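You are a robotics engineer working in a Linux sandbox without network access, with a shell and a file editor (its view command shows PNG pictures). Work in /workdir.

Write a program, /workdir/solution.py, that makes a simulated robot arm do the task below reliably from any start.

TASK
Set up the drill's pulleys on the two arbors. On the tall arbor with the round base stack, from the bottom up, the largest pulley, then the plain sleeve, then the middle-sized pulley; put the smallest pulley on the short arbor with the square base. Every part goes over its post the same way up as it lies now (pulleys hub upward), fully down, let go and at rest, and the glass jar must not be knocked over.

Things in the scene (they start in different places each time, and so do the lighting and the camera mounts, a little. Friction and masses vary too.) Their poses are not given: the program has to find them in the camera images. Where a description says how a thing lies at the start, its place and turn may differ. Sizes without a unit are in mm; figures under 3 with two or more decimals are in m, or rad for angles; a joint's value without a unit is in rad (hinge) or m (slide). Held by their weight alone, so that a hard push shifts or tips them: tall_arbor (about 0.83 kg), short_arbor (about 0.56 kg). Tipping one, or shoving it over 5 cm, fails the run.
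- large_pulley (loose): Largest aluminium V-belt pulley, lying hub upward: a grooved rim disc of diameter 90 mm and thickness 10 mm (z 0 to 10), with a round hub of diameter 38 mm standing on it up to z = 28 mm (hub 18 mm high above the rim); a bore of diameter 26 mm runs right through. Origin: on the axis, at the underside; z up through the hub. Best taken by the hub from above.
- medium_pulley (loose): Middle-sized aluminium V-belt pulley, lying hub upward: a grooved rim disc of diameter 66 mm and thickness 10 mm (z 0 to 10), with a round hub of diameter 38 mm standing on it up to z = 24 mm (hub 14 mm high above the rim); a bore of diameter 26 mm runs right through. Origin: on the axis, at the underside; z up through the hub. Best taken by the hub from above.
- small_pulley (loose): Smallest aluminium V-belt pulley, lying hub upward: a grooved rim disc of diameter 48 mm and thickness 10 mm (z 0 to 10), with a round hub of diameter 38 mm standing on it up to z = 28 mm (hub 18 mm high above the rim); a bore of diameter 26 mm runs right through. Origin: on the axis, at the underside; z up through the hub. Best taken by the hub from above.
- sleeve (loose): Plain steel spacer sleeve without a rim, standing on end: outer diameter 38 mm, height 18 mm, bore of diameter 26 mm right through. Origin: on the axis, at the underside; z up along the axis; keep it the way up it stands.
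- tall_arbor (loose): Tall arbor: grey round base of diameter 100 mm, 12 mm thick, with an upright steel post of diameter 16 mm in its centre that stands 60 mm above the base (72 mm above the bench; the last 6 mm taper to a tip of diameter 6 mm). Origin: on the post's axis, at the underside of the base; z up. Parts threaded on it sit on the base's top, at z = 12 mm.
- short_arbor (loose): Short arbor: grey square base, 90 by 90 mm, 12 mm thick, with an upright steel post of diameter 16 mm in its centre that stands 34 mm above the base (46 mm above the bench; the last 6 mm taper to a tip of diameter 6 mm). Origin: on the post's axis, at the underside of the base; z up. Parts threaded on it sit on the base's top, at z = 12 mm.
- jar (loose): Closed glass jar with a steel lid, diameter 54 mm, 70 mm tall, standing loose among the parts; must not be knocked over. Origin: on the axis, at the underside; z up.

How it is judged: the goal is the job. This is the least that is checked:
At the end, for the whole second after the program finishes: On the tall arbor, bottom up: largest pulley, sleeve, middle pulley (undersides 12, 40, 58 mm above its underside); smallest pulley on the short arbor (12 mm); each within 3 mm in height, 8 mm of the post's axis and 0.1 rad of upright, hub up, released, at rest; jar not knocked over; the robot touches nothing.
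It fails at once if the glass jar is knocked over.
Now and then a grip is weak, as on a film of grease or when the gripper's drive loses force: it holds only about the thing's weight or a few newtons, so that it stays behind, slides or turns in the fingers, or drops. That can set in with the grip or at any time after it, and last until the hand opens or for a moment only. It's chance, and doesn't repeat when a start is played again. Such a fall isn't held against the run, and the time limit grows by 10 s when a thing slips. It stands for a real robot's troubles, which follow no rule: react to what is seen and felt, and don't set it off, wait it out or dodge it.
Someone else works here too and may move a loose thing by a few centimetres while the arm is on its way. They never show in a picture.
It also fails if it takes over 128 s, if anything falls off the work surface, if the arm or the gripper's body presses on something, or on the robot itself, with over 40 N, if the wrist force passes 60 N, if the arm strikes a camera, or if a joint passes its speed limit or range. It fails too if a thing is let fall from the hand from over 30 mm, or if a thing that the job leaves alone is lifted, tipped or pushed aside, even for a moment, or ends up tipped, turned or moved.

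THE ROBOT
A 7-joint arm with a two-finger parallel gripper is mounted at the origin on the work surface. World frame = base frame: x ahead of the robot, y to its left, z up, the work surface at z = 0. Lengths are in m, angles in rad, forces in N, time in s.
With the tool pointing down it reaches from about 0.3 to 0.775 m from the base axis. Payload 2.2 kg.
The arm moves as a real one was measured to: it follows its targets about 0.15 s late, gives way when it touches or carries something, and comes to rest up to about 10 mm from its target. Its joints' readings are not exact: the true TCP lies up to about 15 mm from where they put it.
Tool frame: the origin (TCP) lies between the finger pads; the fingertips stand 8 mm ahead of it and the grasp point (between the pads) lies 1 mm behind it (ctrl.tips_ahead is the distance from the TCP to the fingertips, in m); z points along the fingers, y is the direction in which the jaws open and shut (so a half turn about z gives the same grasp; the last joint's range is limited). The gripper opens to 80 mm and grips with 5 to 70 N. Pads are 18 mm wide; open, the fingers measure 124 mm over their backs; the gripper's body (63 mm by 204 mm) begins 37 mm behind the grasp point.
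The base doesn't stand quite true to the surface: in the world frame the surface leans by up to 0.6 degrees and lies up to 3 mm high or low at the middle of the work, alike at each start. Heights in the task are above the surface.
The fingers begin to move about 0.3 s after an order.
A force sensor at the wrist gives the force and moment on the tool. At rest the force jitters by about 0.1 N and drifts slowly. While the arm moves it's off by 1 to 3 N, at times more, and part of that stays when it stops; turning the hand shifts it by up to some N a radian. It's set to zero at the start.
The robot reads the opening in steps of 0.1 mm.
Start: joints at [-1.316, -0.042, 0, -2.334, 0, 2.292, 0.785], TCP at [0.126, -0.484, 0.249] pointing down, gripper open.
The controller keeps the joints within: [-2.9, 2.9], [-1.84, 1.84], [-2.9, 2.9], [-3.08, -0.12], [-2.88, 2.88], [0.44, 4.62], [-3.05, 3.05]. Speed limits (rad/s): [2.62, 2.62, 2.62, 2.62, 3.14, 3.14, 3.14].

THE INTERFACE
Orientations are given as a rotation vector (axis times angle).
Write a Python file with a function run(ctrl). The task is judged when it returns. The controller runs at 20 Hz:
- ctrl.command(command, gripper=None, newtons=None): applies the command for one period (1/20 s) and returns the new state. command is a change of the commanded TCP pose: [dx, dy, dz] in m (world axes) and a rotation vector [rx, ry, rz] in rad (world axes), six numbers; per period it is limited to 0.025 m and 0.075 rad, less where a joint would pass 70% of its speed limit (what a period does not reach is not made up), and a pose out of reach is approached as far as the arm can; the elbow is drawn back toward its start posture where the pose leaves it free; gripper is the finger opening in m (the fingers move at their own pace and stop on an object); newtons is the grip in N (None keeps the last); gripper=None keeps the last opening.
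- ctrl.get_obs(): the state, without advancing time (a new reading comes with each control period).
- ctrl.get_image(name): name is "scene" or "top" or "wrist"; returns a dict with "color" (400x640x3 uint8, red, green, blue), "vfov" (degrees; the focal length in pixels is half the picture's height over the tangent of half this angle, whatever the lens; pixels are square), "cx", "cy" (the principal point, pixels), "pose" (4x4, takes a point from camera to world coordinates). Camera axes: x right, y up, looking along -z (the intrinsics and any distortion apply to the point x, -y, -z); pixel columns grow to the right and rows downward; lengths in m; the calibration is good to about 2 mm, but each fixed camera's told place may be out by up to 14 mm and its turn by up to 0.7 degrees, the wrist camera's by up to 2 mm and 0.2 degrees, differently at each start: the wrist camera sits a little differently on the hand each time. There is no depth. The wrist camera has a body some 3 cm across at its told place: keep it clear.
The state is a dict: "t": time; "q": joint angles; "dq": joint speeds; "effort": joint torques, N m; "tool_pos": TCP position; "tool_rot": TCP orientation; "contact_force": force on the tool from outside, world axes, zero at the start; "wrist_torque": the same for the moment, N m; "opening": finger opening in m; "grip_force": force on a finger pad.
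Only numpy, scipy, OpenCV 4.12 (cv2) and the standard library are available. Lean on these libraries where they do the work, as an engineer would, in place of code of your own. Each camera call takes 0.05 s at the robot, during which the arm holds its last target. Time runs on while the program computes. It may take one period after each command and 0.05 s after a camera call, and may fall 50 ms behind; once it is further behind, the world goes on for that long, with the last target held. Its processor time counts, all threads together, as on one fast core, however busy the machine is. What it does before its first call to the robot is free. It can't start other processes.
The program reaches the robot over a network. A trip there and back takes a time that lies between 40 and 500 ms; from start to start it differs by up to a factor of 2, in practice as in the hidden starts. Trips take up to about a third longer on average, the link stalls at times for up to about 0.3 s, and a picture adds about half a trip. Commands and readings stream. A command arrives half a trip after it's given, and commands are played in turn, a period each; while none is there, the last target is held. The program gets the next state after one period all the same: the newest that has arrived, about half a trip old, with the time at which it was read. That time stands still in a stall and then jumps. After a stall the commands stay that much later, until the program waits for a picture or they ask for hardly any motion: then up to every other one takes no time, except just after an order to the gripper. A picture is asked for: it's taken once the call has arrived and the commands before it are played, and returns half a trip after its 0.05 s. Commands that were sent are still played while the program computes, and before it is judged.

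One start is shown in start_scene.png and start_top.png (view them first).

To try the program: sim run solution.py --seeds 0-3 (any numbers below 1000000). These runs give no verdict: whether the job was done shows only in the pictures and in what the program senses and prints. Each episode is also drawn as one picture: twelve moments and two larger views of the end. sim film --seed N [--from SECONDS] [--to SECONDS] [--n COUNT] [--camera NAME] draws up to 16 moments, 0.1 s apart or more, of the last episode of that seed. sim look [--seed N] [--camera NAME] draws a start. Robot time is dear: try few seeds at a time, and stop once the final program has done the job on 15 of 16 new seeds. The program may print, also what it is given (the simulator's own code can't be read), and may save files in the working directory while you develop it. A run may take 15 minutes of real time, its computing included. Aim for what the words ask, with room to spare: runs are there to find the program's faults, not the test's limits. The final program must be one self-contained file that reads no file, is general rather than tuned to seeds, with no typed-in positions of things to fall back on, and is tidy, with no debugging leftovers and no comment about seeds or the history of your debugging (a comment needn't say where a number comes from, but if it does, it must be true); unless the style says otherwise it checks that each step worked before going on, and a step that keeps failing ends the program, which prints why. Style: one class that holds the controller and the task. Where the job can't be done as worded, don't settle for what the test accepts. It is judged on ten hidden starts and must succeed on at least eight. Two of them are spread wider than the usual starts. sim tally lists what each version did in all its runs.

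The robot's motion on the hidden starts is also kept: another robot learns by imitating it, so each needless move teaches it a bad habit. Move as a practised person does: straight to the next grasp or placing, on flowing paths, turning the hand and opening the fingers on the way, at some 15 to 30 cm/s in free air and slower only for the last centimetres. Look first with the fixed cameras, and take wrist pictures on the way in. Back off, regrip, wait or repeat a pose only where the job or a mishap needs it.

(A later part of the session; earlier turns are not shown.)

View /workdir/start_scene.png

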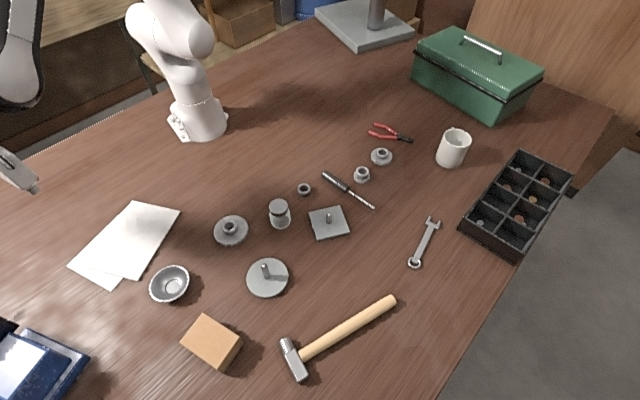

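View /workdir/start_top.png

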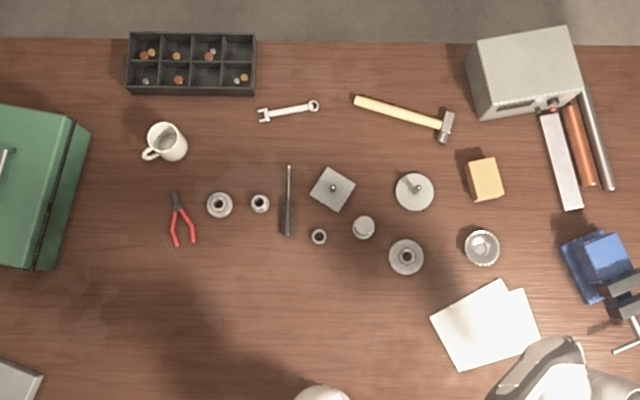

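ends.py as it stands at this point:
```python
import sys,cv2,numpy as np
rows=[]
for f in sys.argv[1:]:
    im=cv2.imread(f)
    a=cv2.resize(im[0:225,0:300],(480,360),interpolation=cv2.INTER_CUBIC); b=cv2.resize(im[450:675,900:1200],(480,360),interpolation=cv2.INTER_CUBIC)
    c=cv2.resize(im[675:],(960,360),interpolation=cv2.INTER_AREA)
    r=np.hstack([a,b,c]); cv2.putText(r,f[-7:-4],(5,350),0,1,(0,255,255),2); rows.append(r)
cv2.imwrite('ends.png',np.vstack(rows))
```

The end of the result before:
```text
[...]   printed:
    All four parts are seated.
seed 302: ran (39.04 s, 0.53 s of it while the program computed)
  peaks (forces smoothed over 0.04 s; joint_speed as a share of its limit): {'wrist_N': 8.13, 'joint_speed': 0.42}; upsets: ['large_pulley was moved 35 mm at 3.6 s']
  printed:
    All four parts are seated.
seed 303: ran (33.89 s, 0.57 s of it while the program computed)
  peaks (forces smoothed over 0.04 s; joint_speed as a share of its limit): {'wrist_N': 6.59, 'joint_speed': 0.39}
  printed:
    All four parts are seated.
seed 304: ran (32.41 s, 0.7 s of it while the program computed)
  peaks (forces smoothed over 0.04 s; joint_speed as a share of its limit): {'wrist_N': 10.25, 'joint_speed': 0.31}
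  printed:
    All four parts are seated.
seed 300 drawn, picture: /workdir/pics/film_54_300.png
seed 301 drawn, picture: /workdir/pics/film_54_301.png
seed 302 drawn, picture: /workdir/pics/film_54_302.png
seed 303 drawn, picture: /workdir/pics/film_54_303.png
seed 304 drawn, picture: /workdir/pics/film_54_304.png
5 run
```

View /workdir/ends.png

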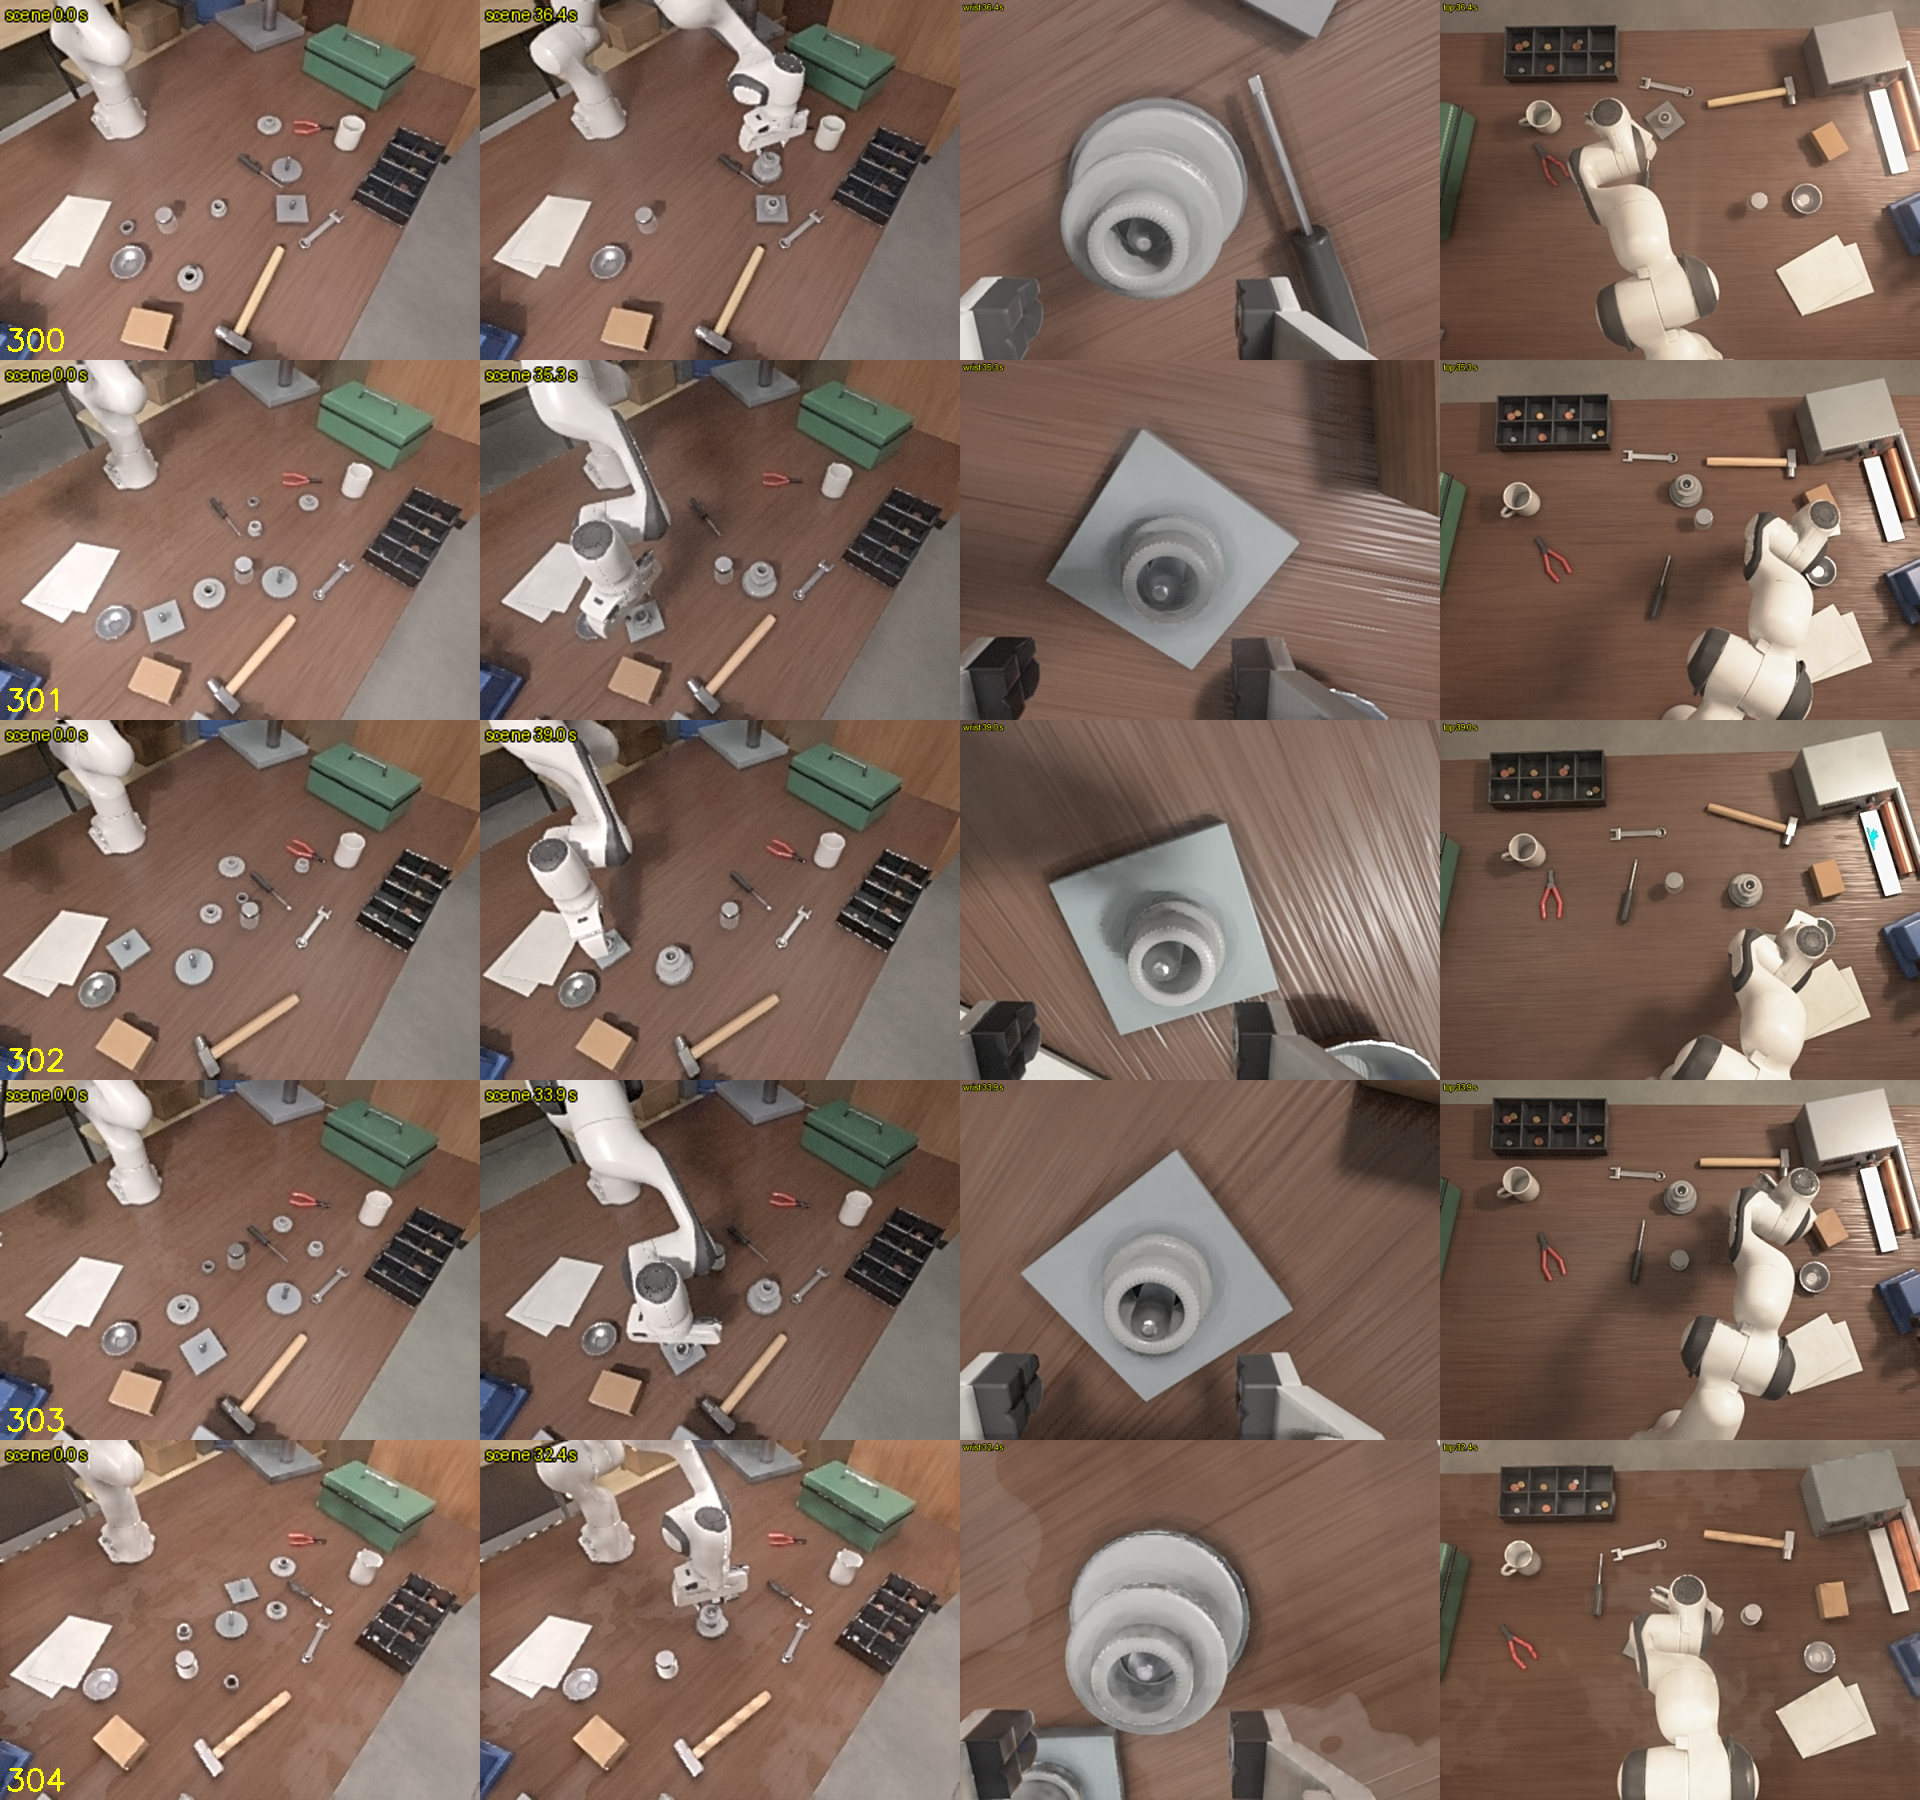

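```bash
cd /workdir && sim run solution.py --seeds 305-309 && python3 ends.py pics/film_*_30{5,6,7,8,9}.png
```

View /workdir/ends.png

```text
seed 305: ran (35.97 s, 0.65 s of it while the program computed)
  peaks (forces smoothed over 0.04 s; joint_speed as a share of its limit): {'wrist_N': 6.83, 'joint_speed': 0.43}; upsets: ['large_pulley was moved 32 mm at 3.5 s']
  printed:
    All four parts are seated.
seed 306: ran (34.43 s, 0.66 s of it while the program computed)
  peaks (forces smoothed over 0.04 s; joint_speed as a share of its limit): {'wrist_N': 9.82, 'joint_speed': 0.37}; upsets: ['large_pulley was moved 31 mm at 3.3 s']
  printed:
    All four parts are seated.
seed 307: ran (33.44 s, 0.66 s of it while the program computed)
  peaks (forces smoothed over 0.04 s; joint_speed as a share of its limit): {'wrist_N': 8.2, 'joint_speed': 0.29}
  printed:
    All four parts are seated.
seed 308: ran (36.35 s, 0.62 s of it while the program computed)
  peaks (forces smoothed over 0.04 s; joint_speed as a share of its limit): {'wrist_N': 6.03, 'joint_speed': 0.34}; upsets: ['large_pulley was moved 21 mm at 3.9 s']
  printed:
    All four parts are seated.
seed 309: ran (35.09 s, 0.56 s of it while the program computed)
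  peaks (forces smoothed over 0.04 s; joint_speed as a share of its limit): {'wrist_N': 10.23, 'joint_speed': 0.38}
  printed:
    All four parts are seated.
seed 305 drawn, picture: /workdir/pics/film_59_305.png
seed 306 drawn, picture: /workdir/pics/film_59_306.png
seed 307 drawn, picture: /workdir/pics/film_59_307.png
seed 308 drawn, picture: /workdir/pics/film_59_308.png
seed 309 drawn, picture: /workdir/pics/film_59_309.png
5 run
```

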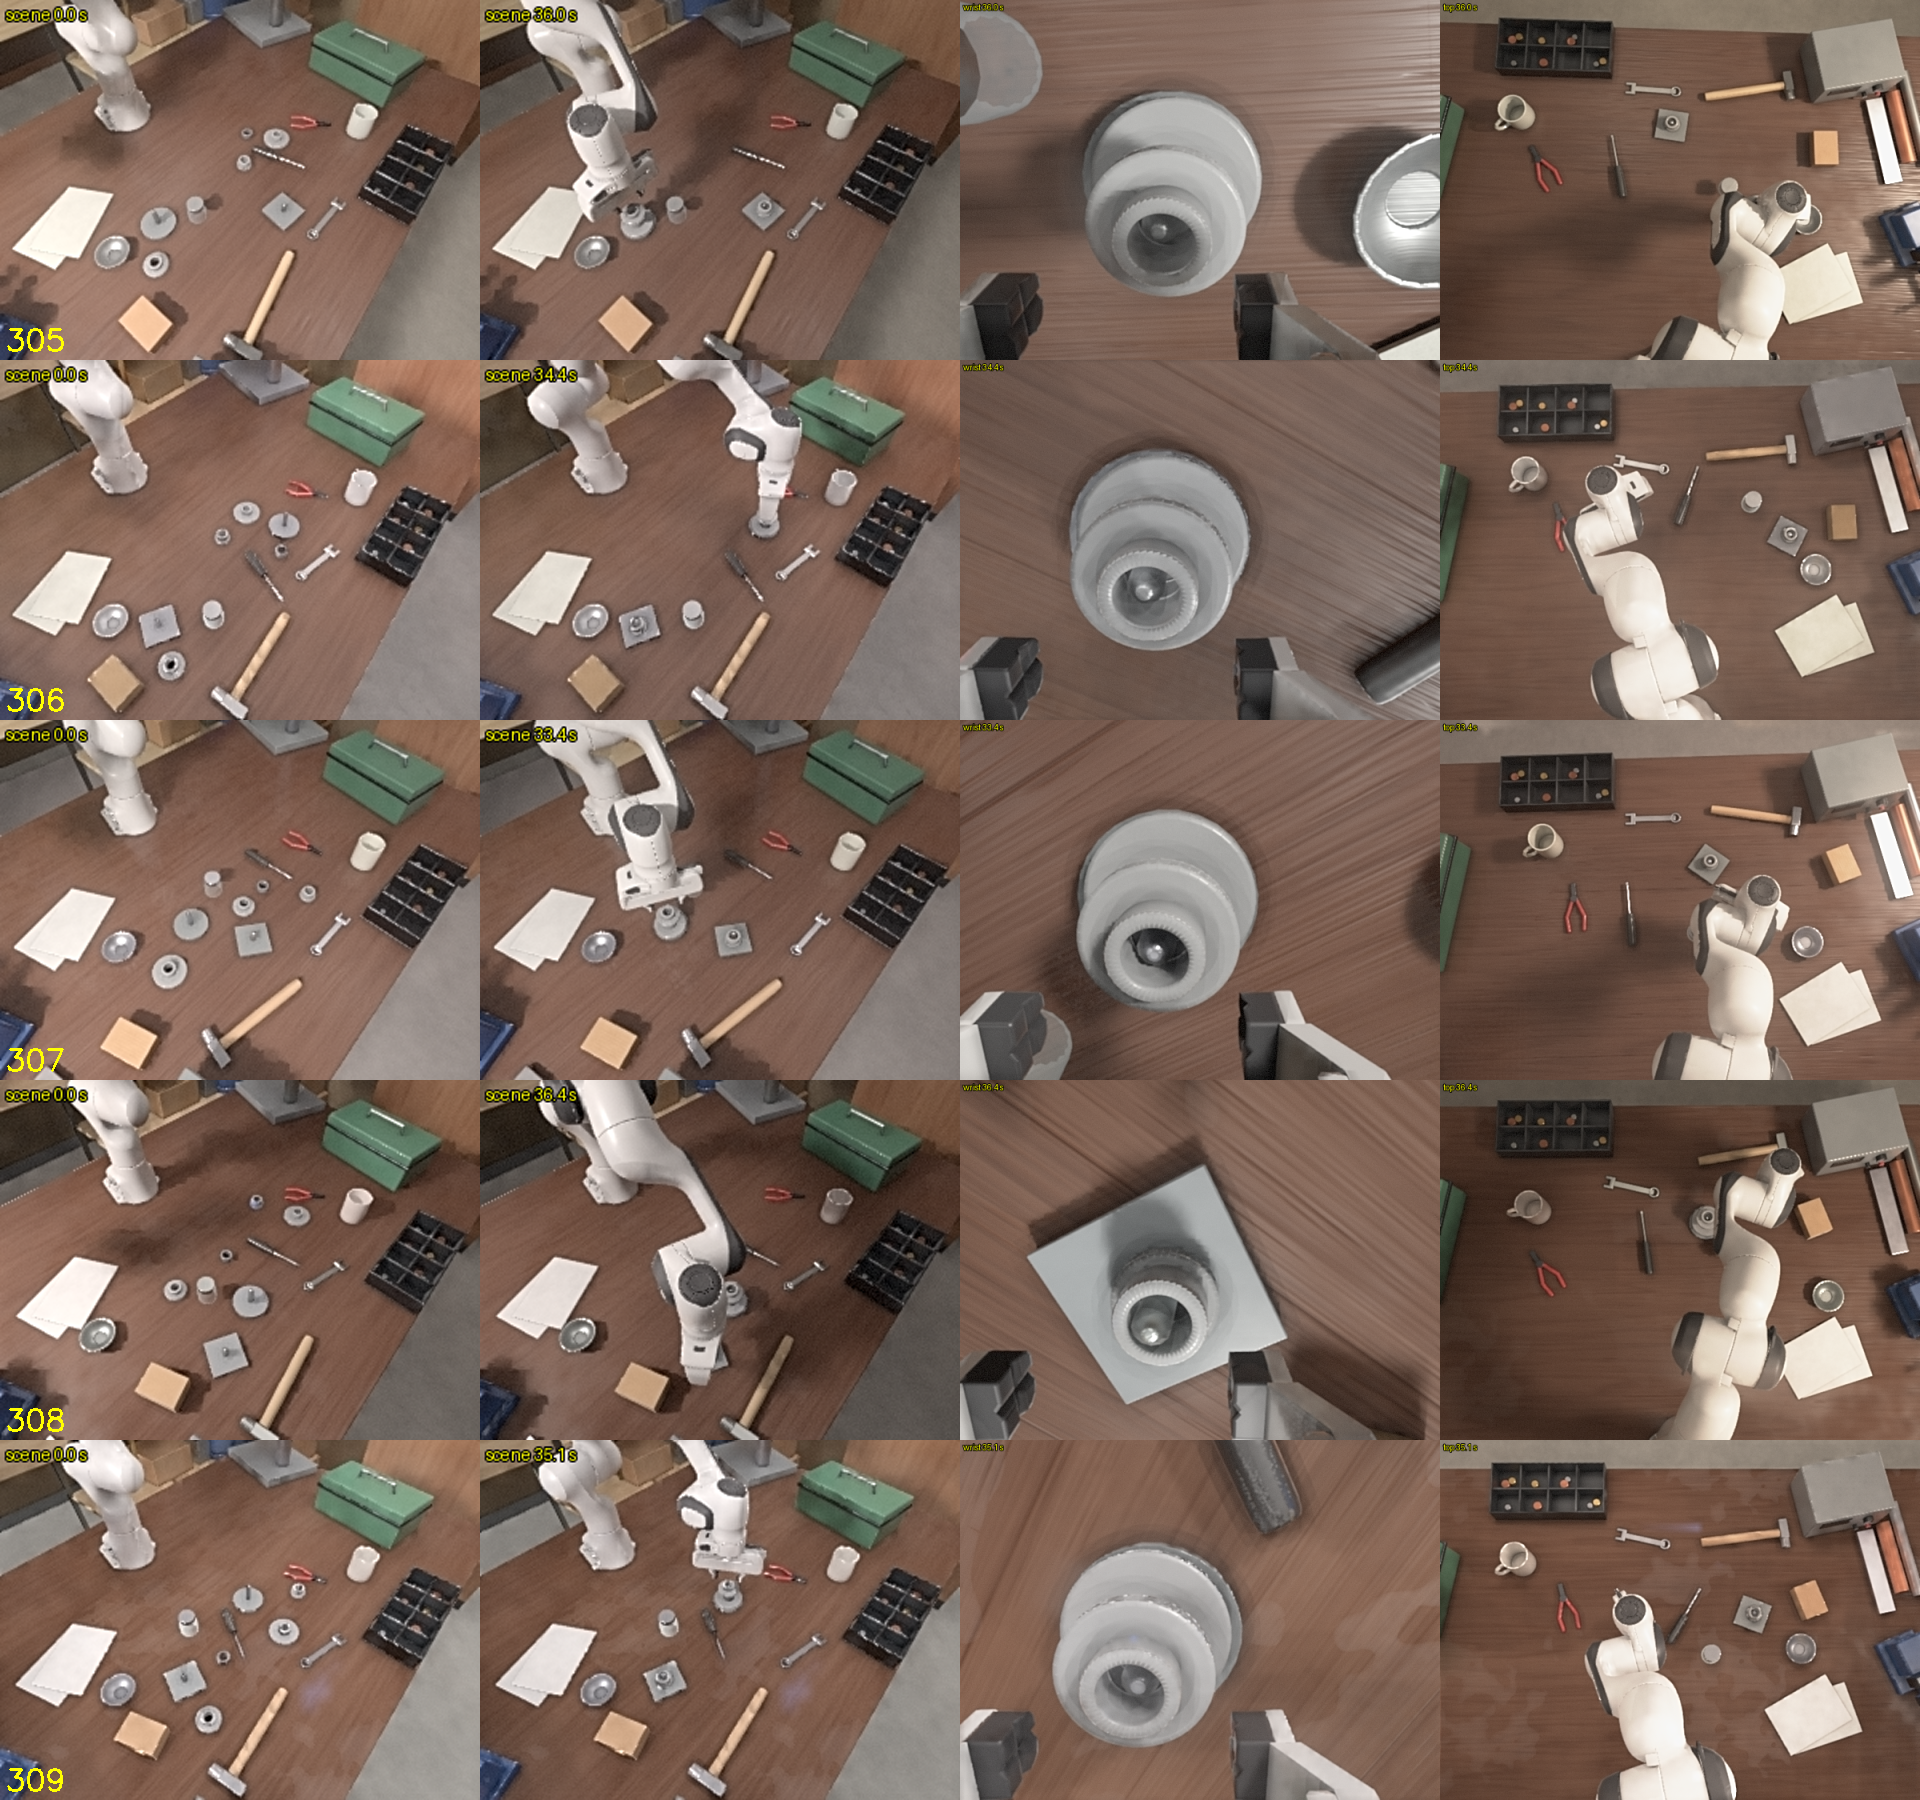

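```bash
cd /workdir && sim run solution.py --seeds 310-315 && python3 ends.py pics/film_*_31{0,1,2,3,4,5}.png; python3 -c "
import cv2,numpy as np
cv2.imwrite('m.png',cv2.resize(np.vstack([cv2.imread('pics/film_59_%d.png'%s)[225:675] for s in (307,308)]),None,fx=1.5,fy=1.5))"
```

View /workdir/ends.png

View /workdir/m.png

```text
seed 310: ran (35.59 s, 0.63 s of it while the program computed)
  peaks (forces smoothed over 0.04 s; joint_speed as a share of its limit): {'wrist_N': 8.31, 'joint_speed': 0.32}
  printed:
    The grip on large_pulley is weak; taking it afresh.
    The grip on small_pulley is weak; taking it afresh.
    All four parts are seated.
seed 311: ran (37.77 s, 0.78 s of it while the program computed)
  peaks (forces smoothed over 0.04 s; joint_speed as a share of its limit): {'wrist_N': 6.15, 'joint_speed': 0.28}
  printed:
    All four parts are seated.
seed 312: ran (40.97 s, 0.72 s of it while the program computed)
  peaks (forces smoothed over 0.04 s; joint_speed as a share of its limit): {'wrist_N': 7.91, 'joint_speed': 0.5}; upsets: ['large_pulley was moved 31 mm at 3.7 s']
  printed:
    All four parts are seated.
seed 313: ran (40.18 s, 0.78 s of it while the program computed)
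  peaks (forces smoothed over 0.04 s; joint_speed as a share of its limit): {'wrist_N': 7.09, 'joint_speed': 0.47}; upsets: ['large_pulley was moved 16 mm at 3.1 s']
  printed:
    The grip on medium_pulley is weak; taking it afresh.
    All four parts are seated.
seed 314: ran (35.26 s, 0.53 s of it while the program computed)
  peaks (forces smoothed over 0.04 s; joint_speed as a share of its limit): {'wrist_N': 8.43, 'joint_speed': 0.47}; upsets: ['large_pulley was moved 18 mm at 3.0 s']
  printed:
    All four parts are seated.
seed 315: ran (34.44 s, 0.53 s of it while the program computed)
  peaks (forces smoothed over 0.04 s; joint_speed as a share of its limit): {'wrist_N': 9.16, 'joint_speed': 0.31}
  printed:
    All four parts are seated.
seed 310 drawn, picture: /workdir/pics/film_65_310.png
seed 311 drawn, picture: /workdir/pics/film_65_311.png
seed 312 drawn, picture: /workdir/pics/film_65_312.png
seed 313 drawn, picture: /workdir/pics/film_65_313.png
seed 314 drawn, picture: /workdir/pics/film_65_314.png
seed 315 drawn, picture: /workdir/pics/film_65_315.png
6 run
```

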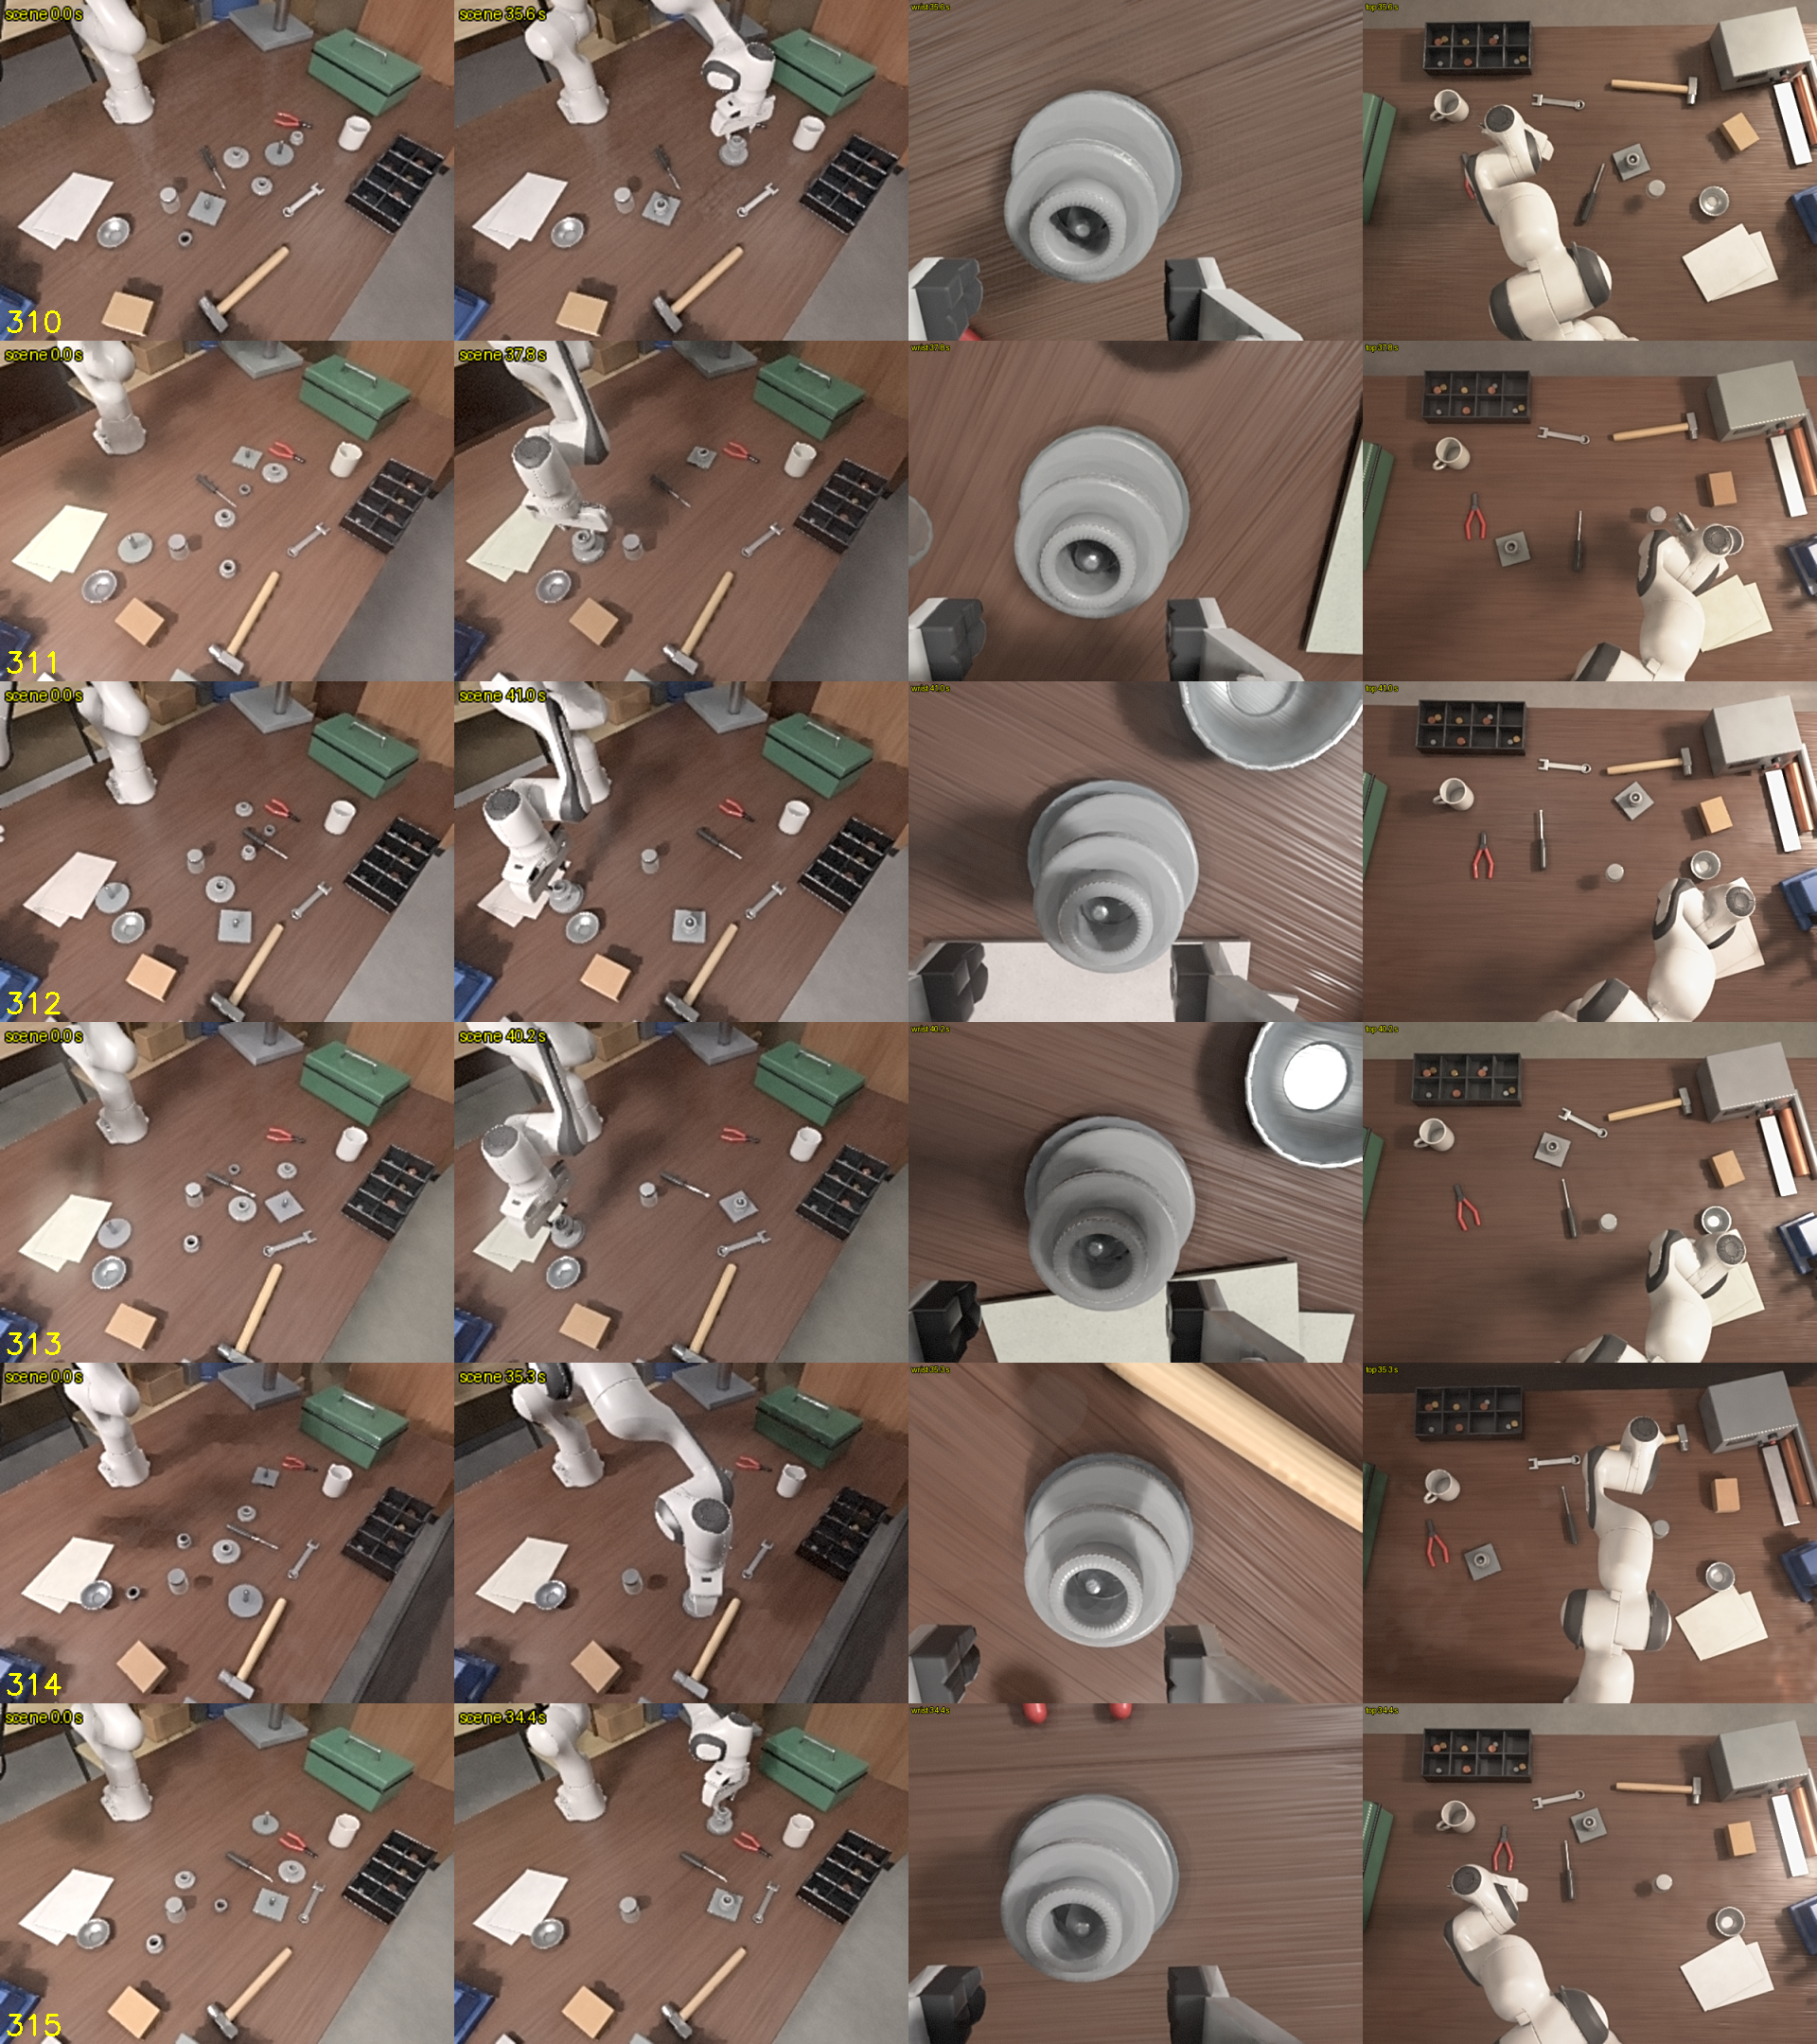

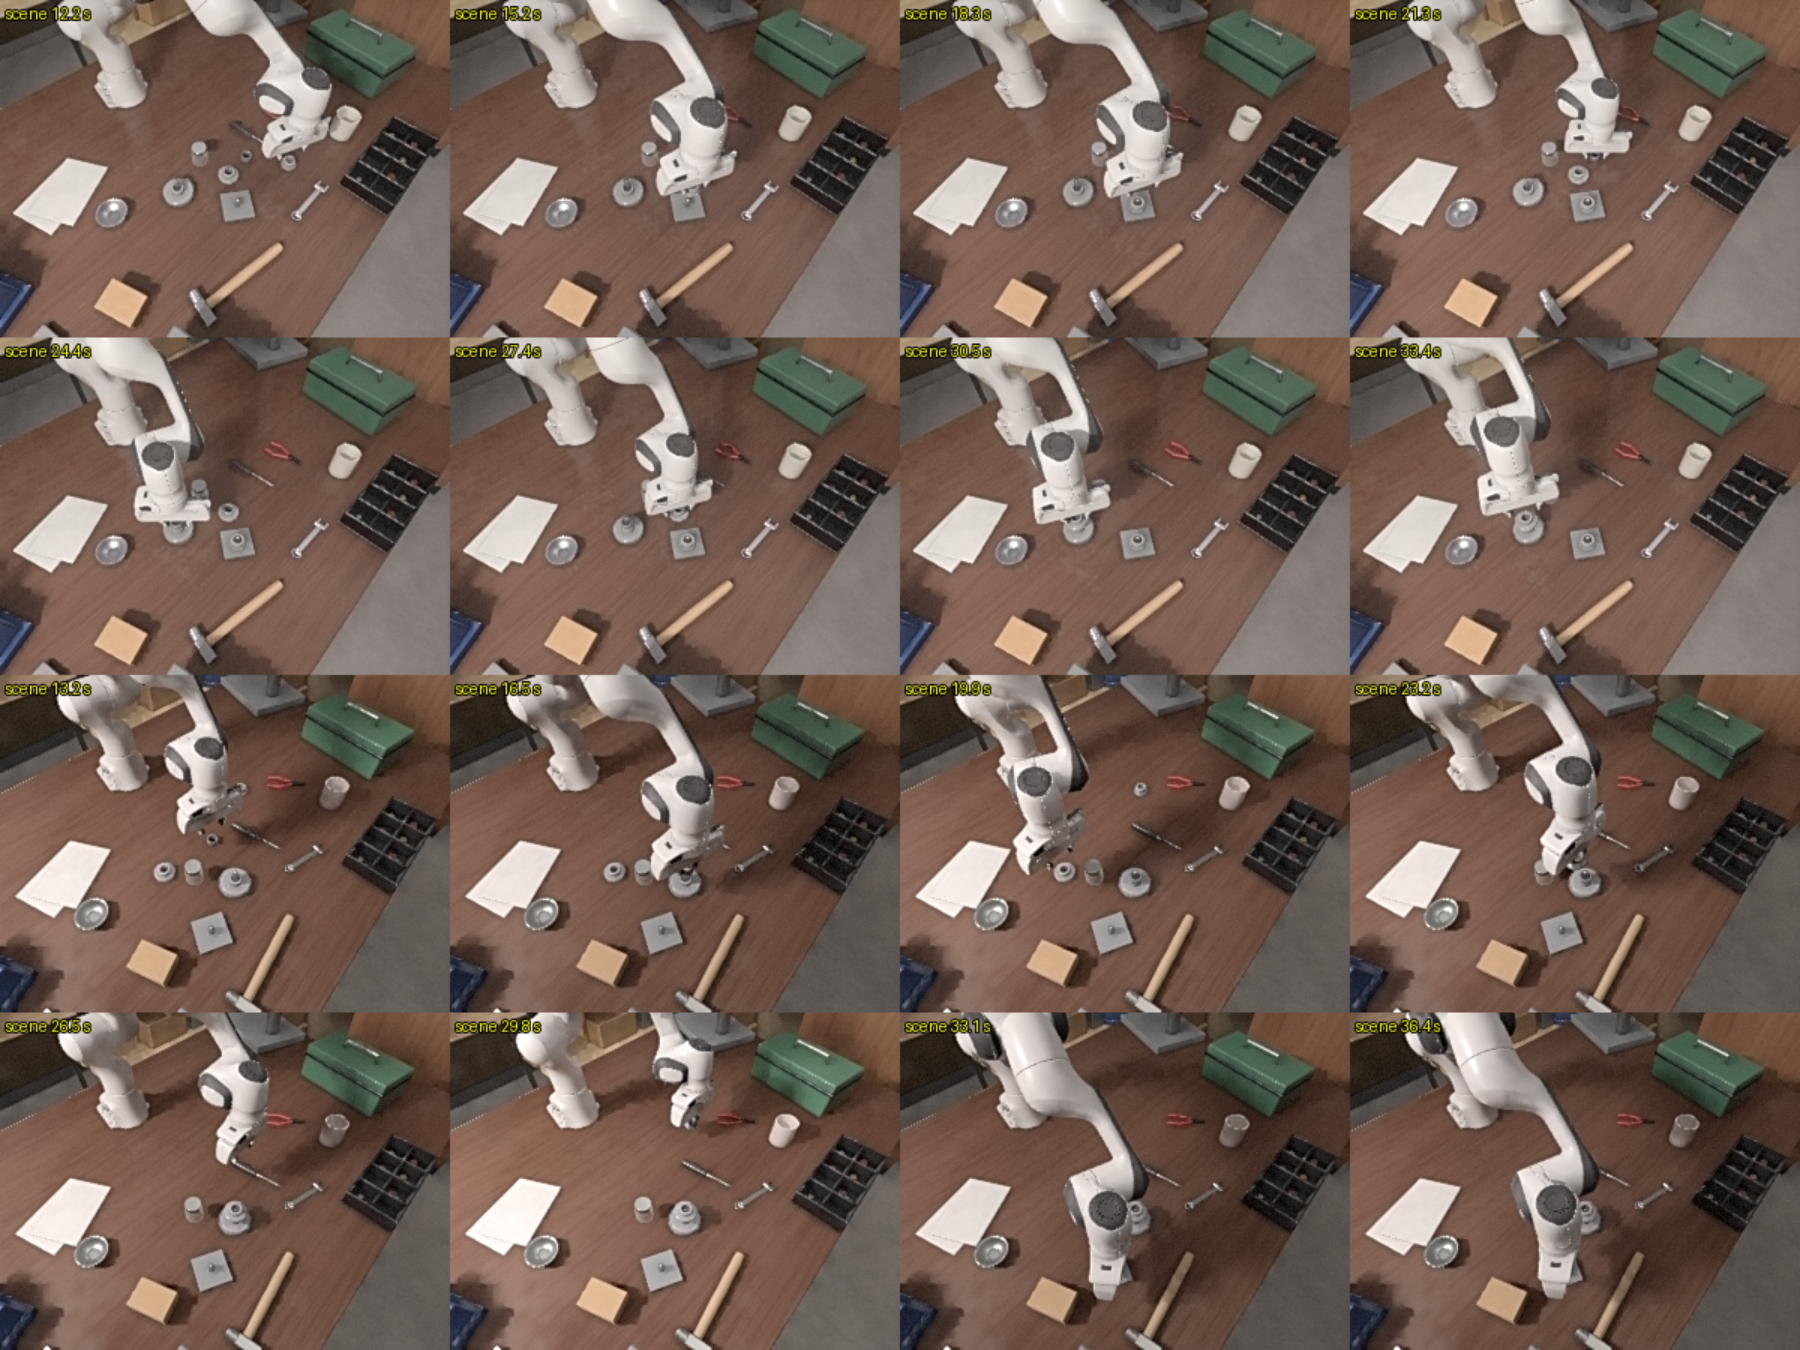

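```bash
cd /workdir && md5sum solution.py; grep -nEi "seed|debug|dbg|open\(|pickle|TODO" solution.py; grep -n "^class \|^import\|^from" solution.py; sim tally | tail -30
```

```text
52acc464e1d089face587eb57fbb33b2  solution.py
8:from collections import deque
9:from itertools import product
10:from types import SimpleNamespace as Record
12:import cv2
13:import numpy as np
14:from scipy import ndimage
15:from scipy.spatial import KDTree
16:from scipy.spatial.transform import Rotation
475:class PulleyTask:
versions 1-7: 14 runs
version 8, drop.py: 1 runs, on seeds 7; peak wrist force 7 N, highest fall 91 mm, largest shift of a thing to be left alone 55 mm
version 9, drop.py: 2 runs, on seeds 8-9; peak wrist force 39 N, highest fall 60 mm, largest shift of a thing to be left alone 14 mm
version 10, drop2.py: 1 runs, on seeds 10; peak wrist force 5 N, highest fall 55 mm, largest shift of a thing to be left alone 0 mm
version 11, drop.py: 2 runs, on seeds 8-9; peak wrist force 6 N, highest fall 57 mm, largest shift of a thing to be left alone 0 mm
version 12, dev.py: 4 runs, on seeds 24,34,47,52; peak wrist force 8 N, highest fall 0 mm, largest shift of a thing to be left alone 0 mm
version 13, dev.py: 1 runs, on seeds 24; peak wrist force 8 N, highest fall 0 mm, largest shift of a thing to be left alone 0 mm
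version 14, solution.py: 10 runs, on seeds 100-109; peak wrist force 13 N, highest fall 15 mm, largest shift of a thing to be left alone 63 mm
version 15, dev.py: 1 runs, on seeds 108; peak wrist force 6 N, highest fall 16 mm, largest shift of a thing to be left alone 64 mm
version 16, dev.py: 1 runs, on seeds 108; peak wrist force 5 N, highest fall 0 mm, largest shift of a thing to be left alone 0 mm
version 17, solution.py: 11 runs, on seeds 200-210; peak wrist force 12 N, highest fall 0 mm, largest shift of a thing to be left alone 0 mm
version 18, dev.py: 1 runs, on seeds 207; peak wrist force 9 N, highest fall 0 mm, largest shift of a thing to be left alone 0 mm
version 19, solution.py as it stands: 16 runs, on seeds 300-315; peak wrist force 10 N, highest fall 0 mm, largest shift of a thing to be left alone 0 mm
```

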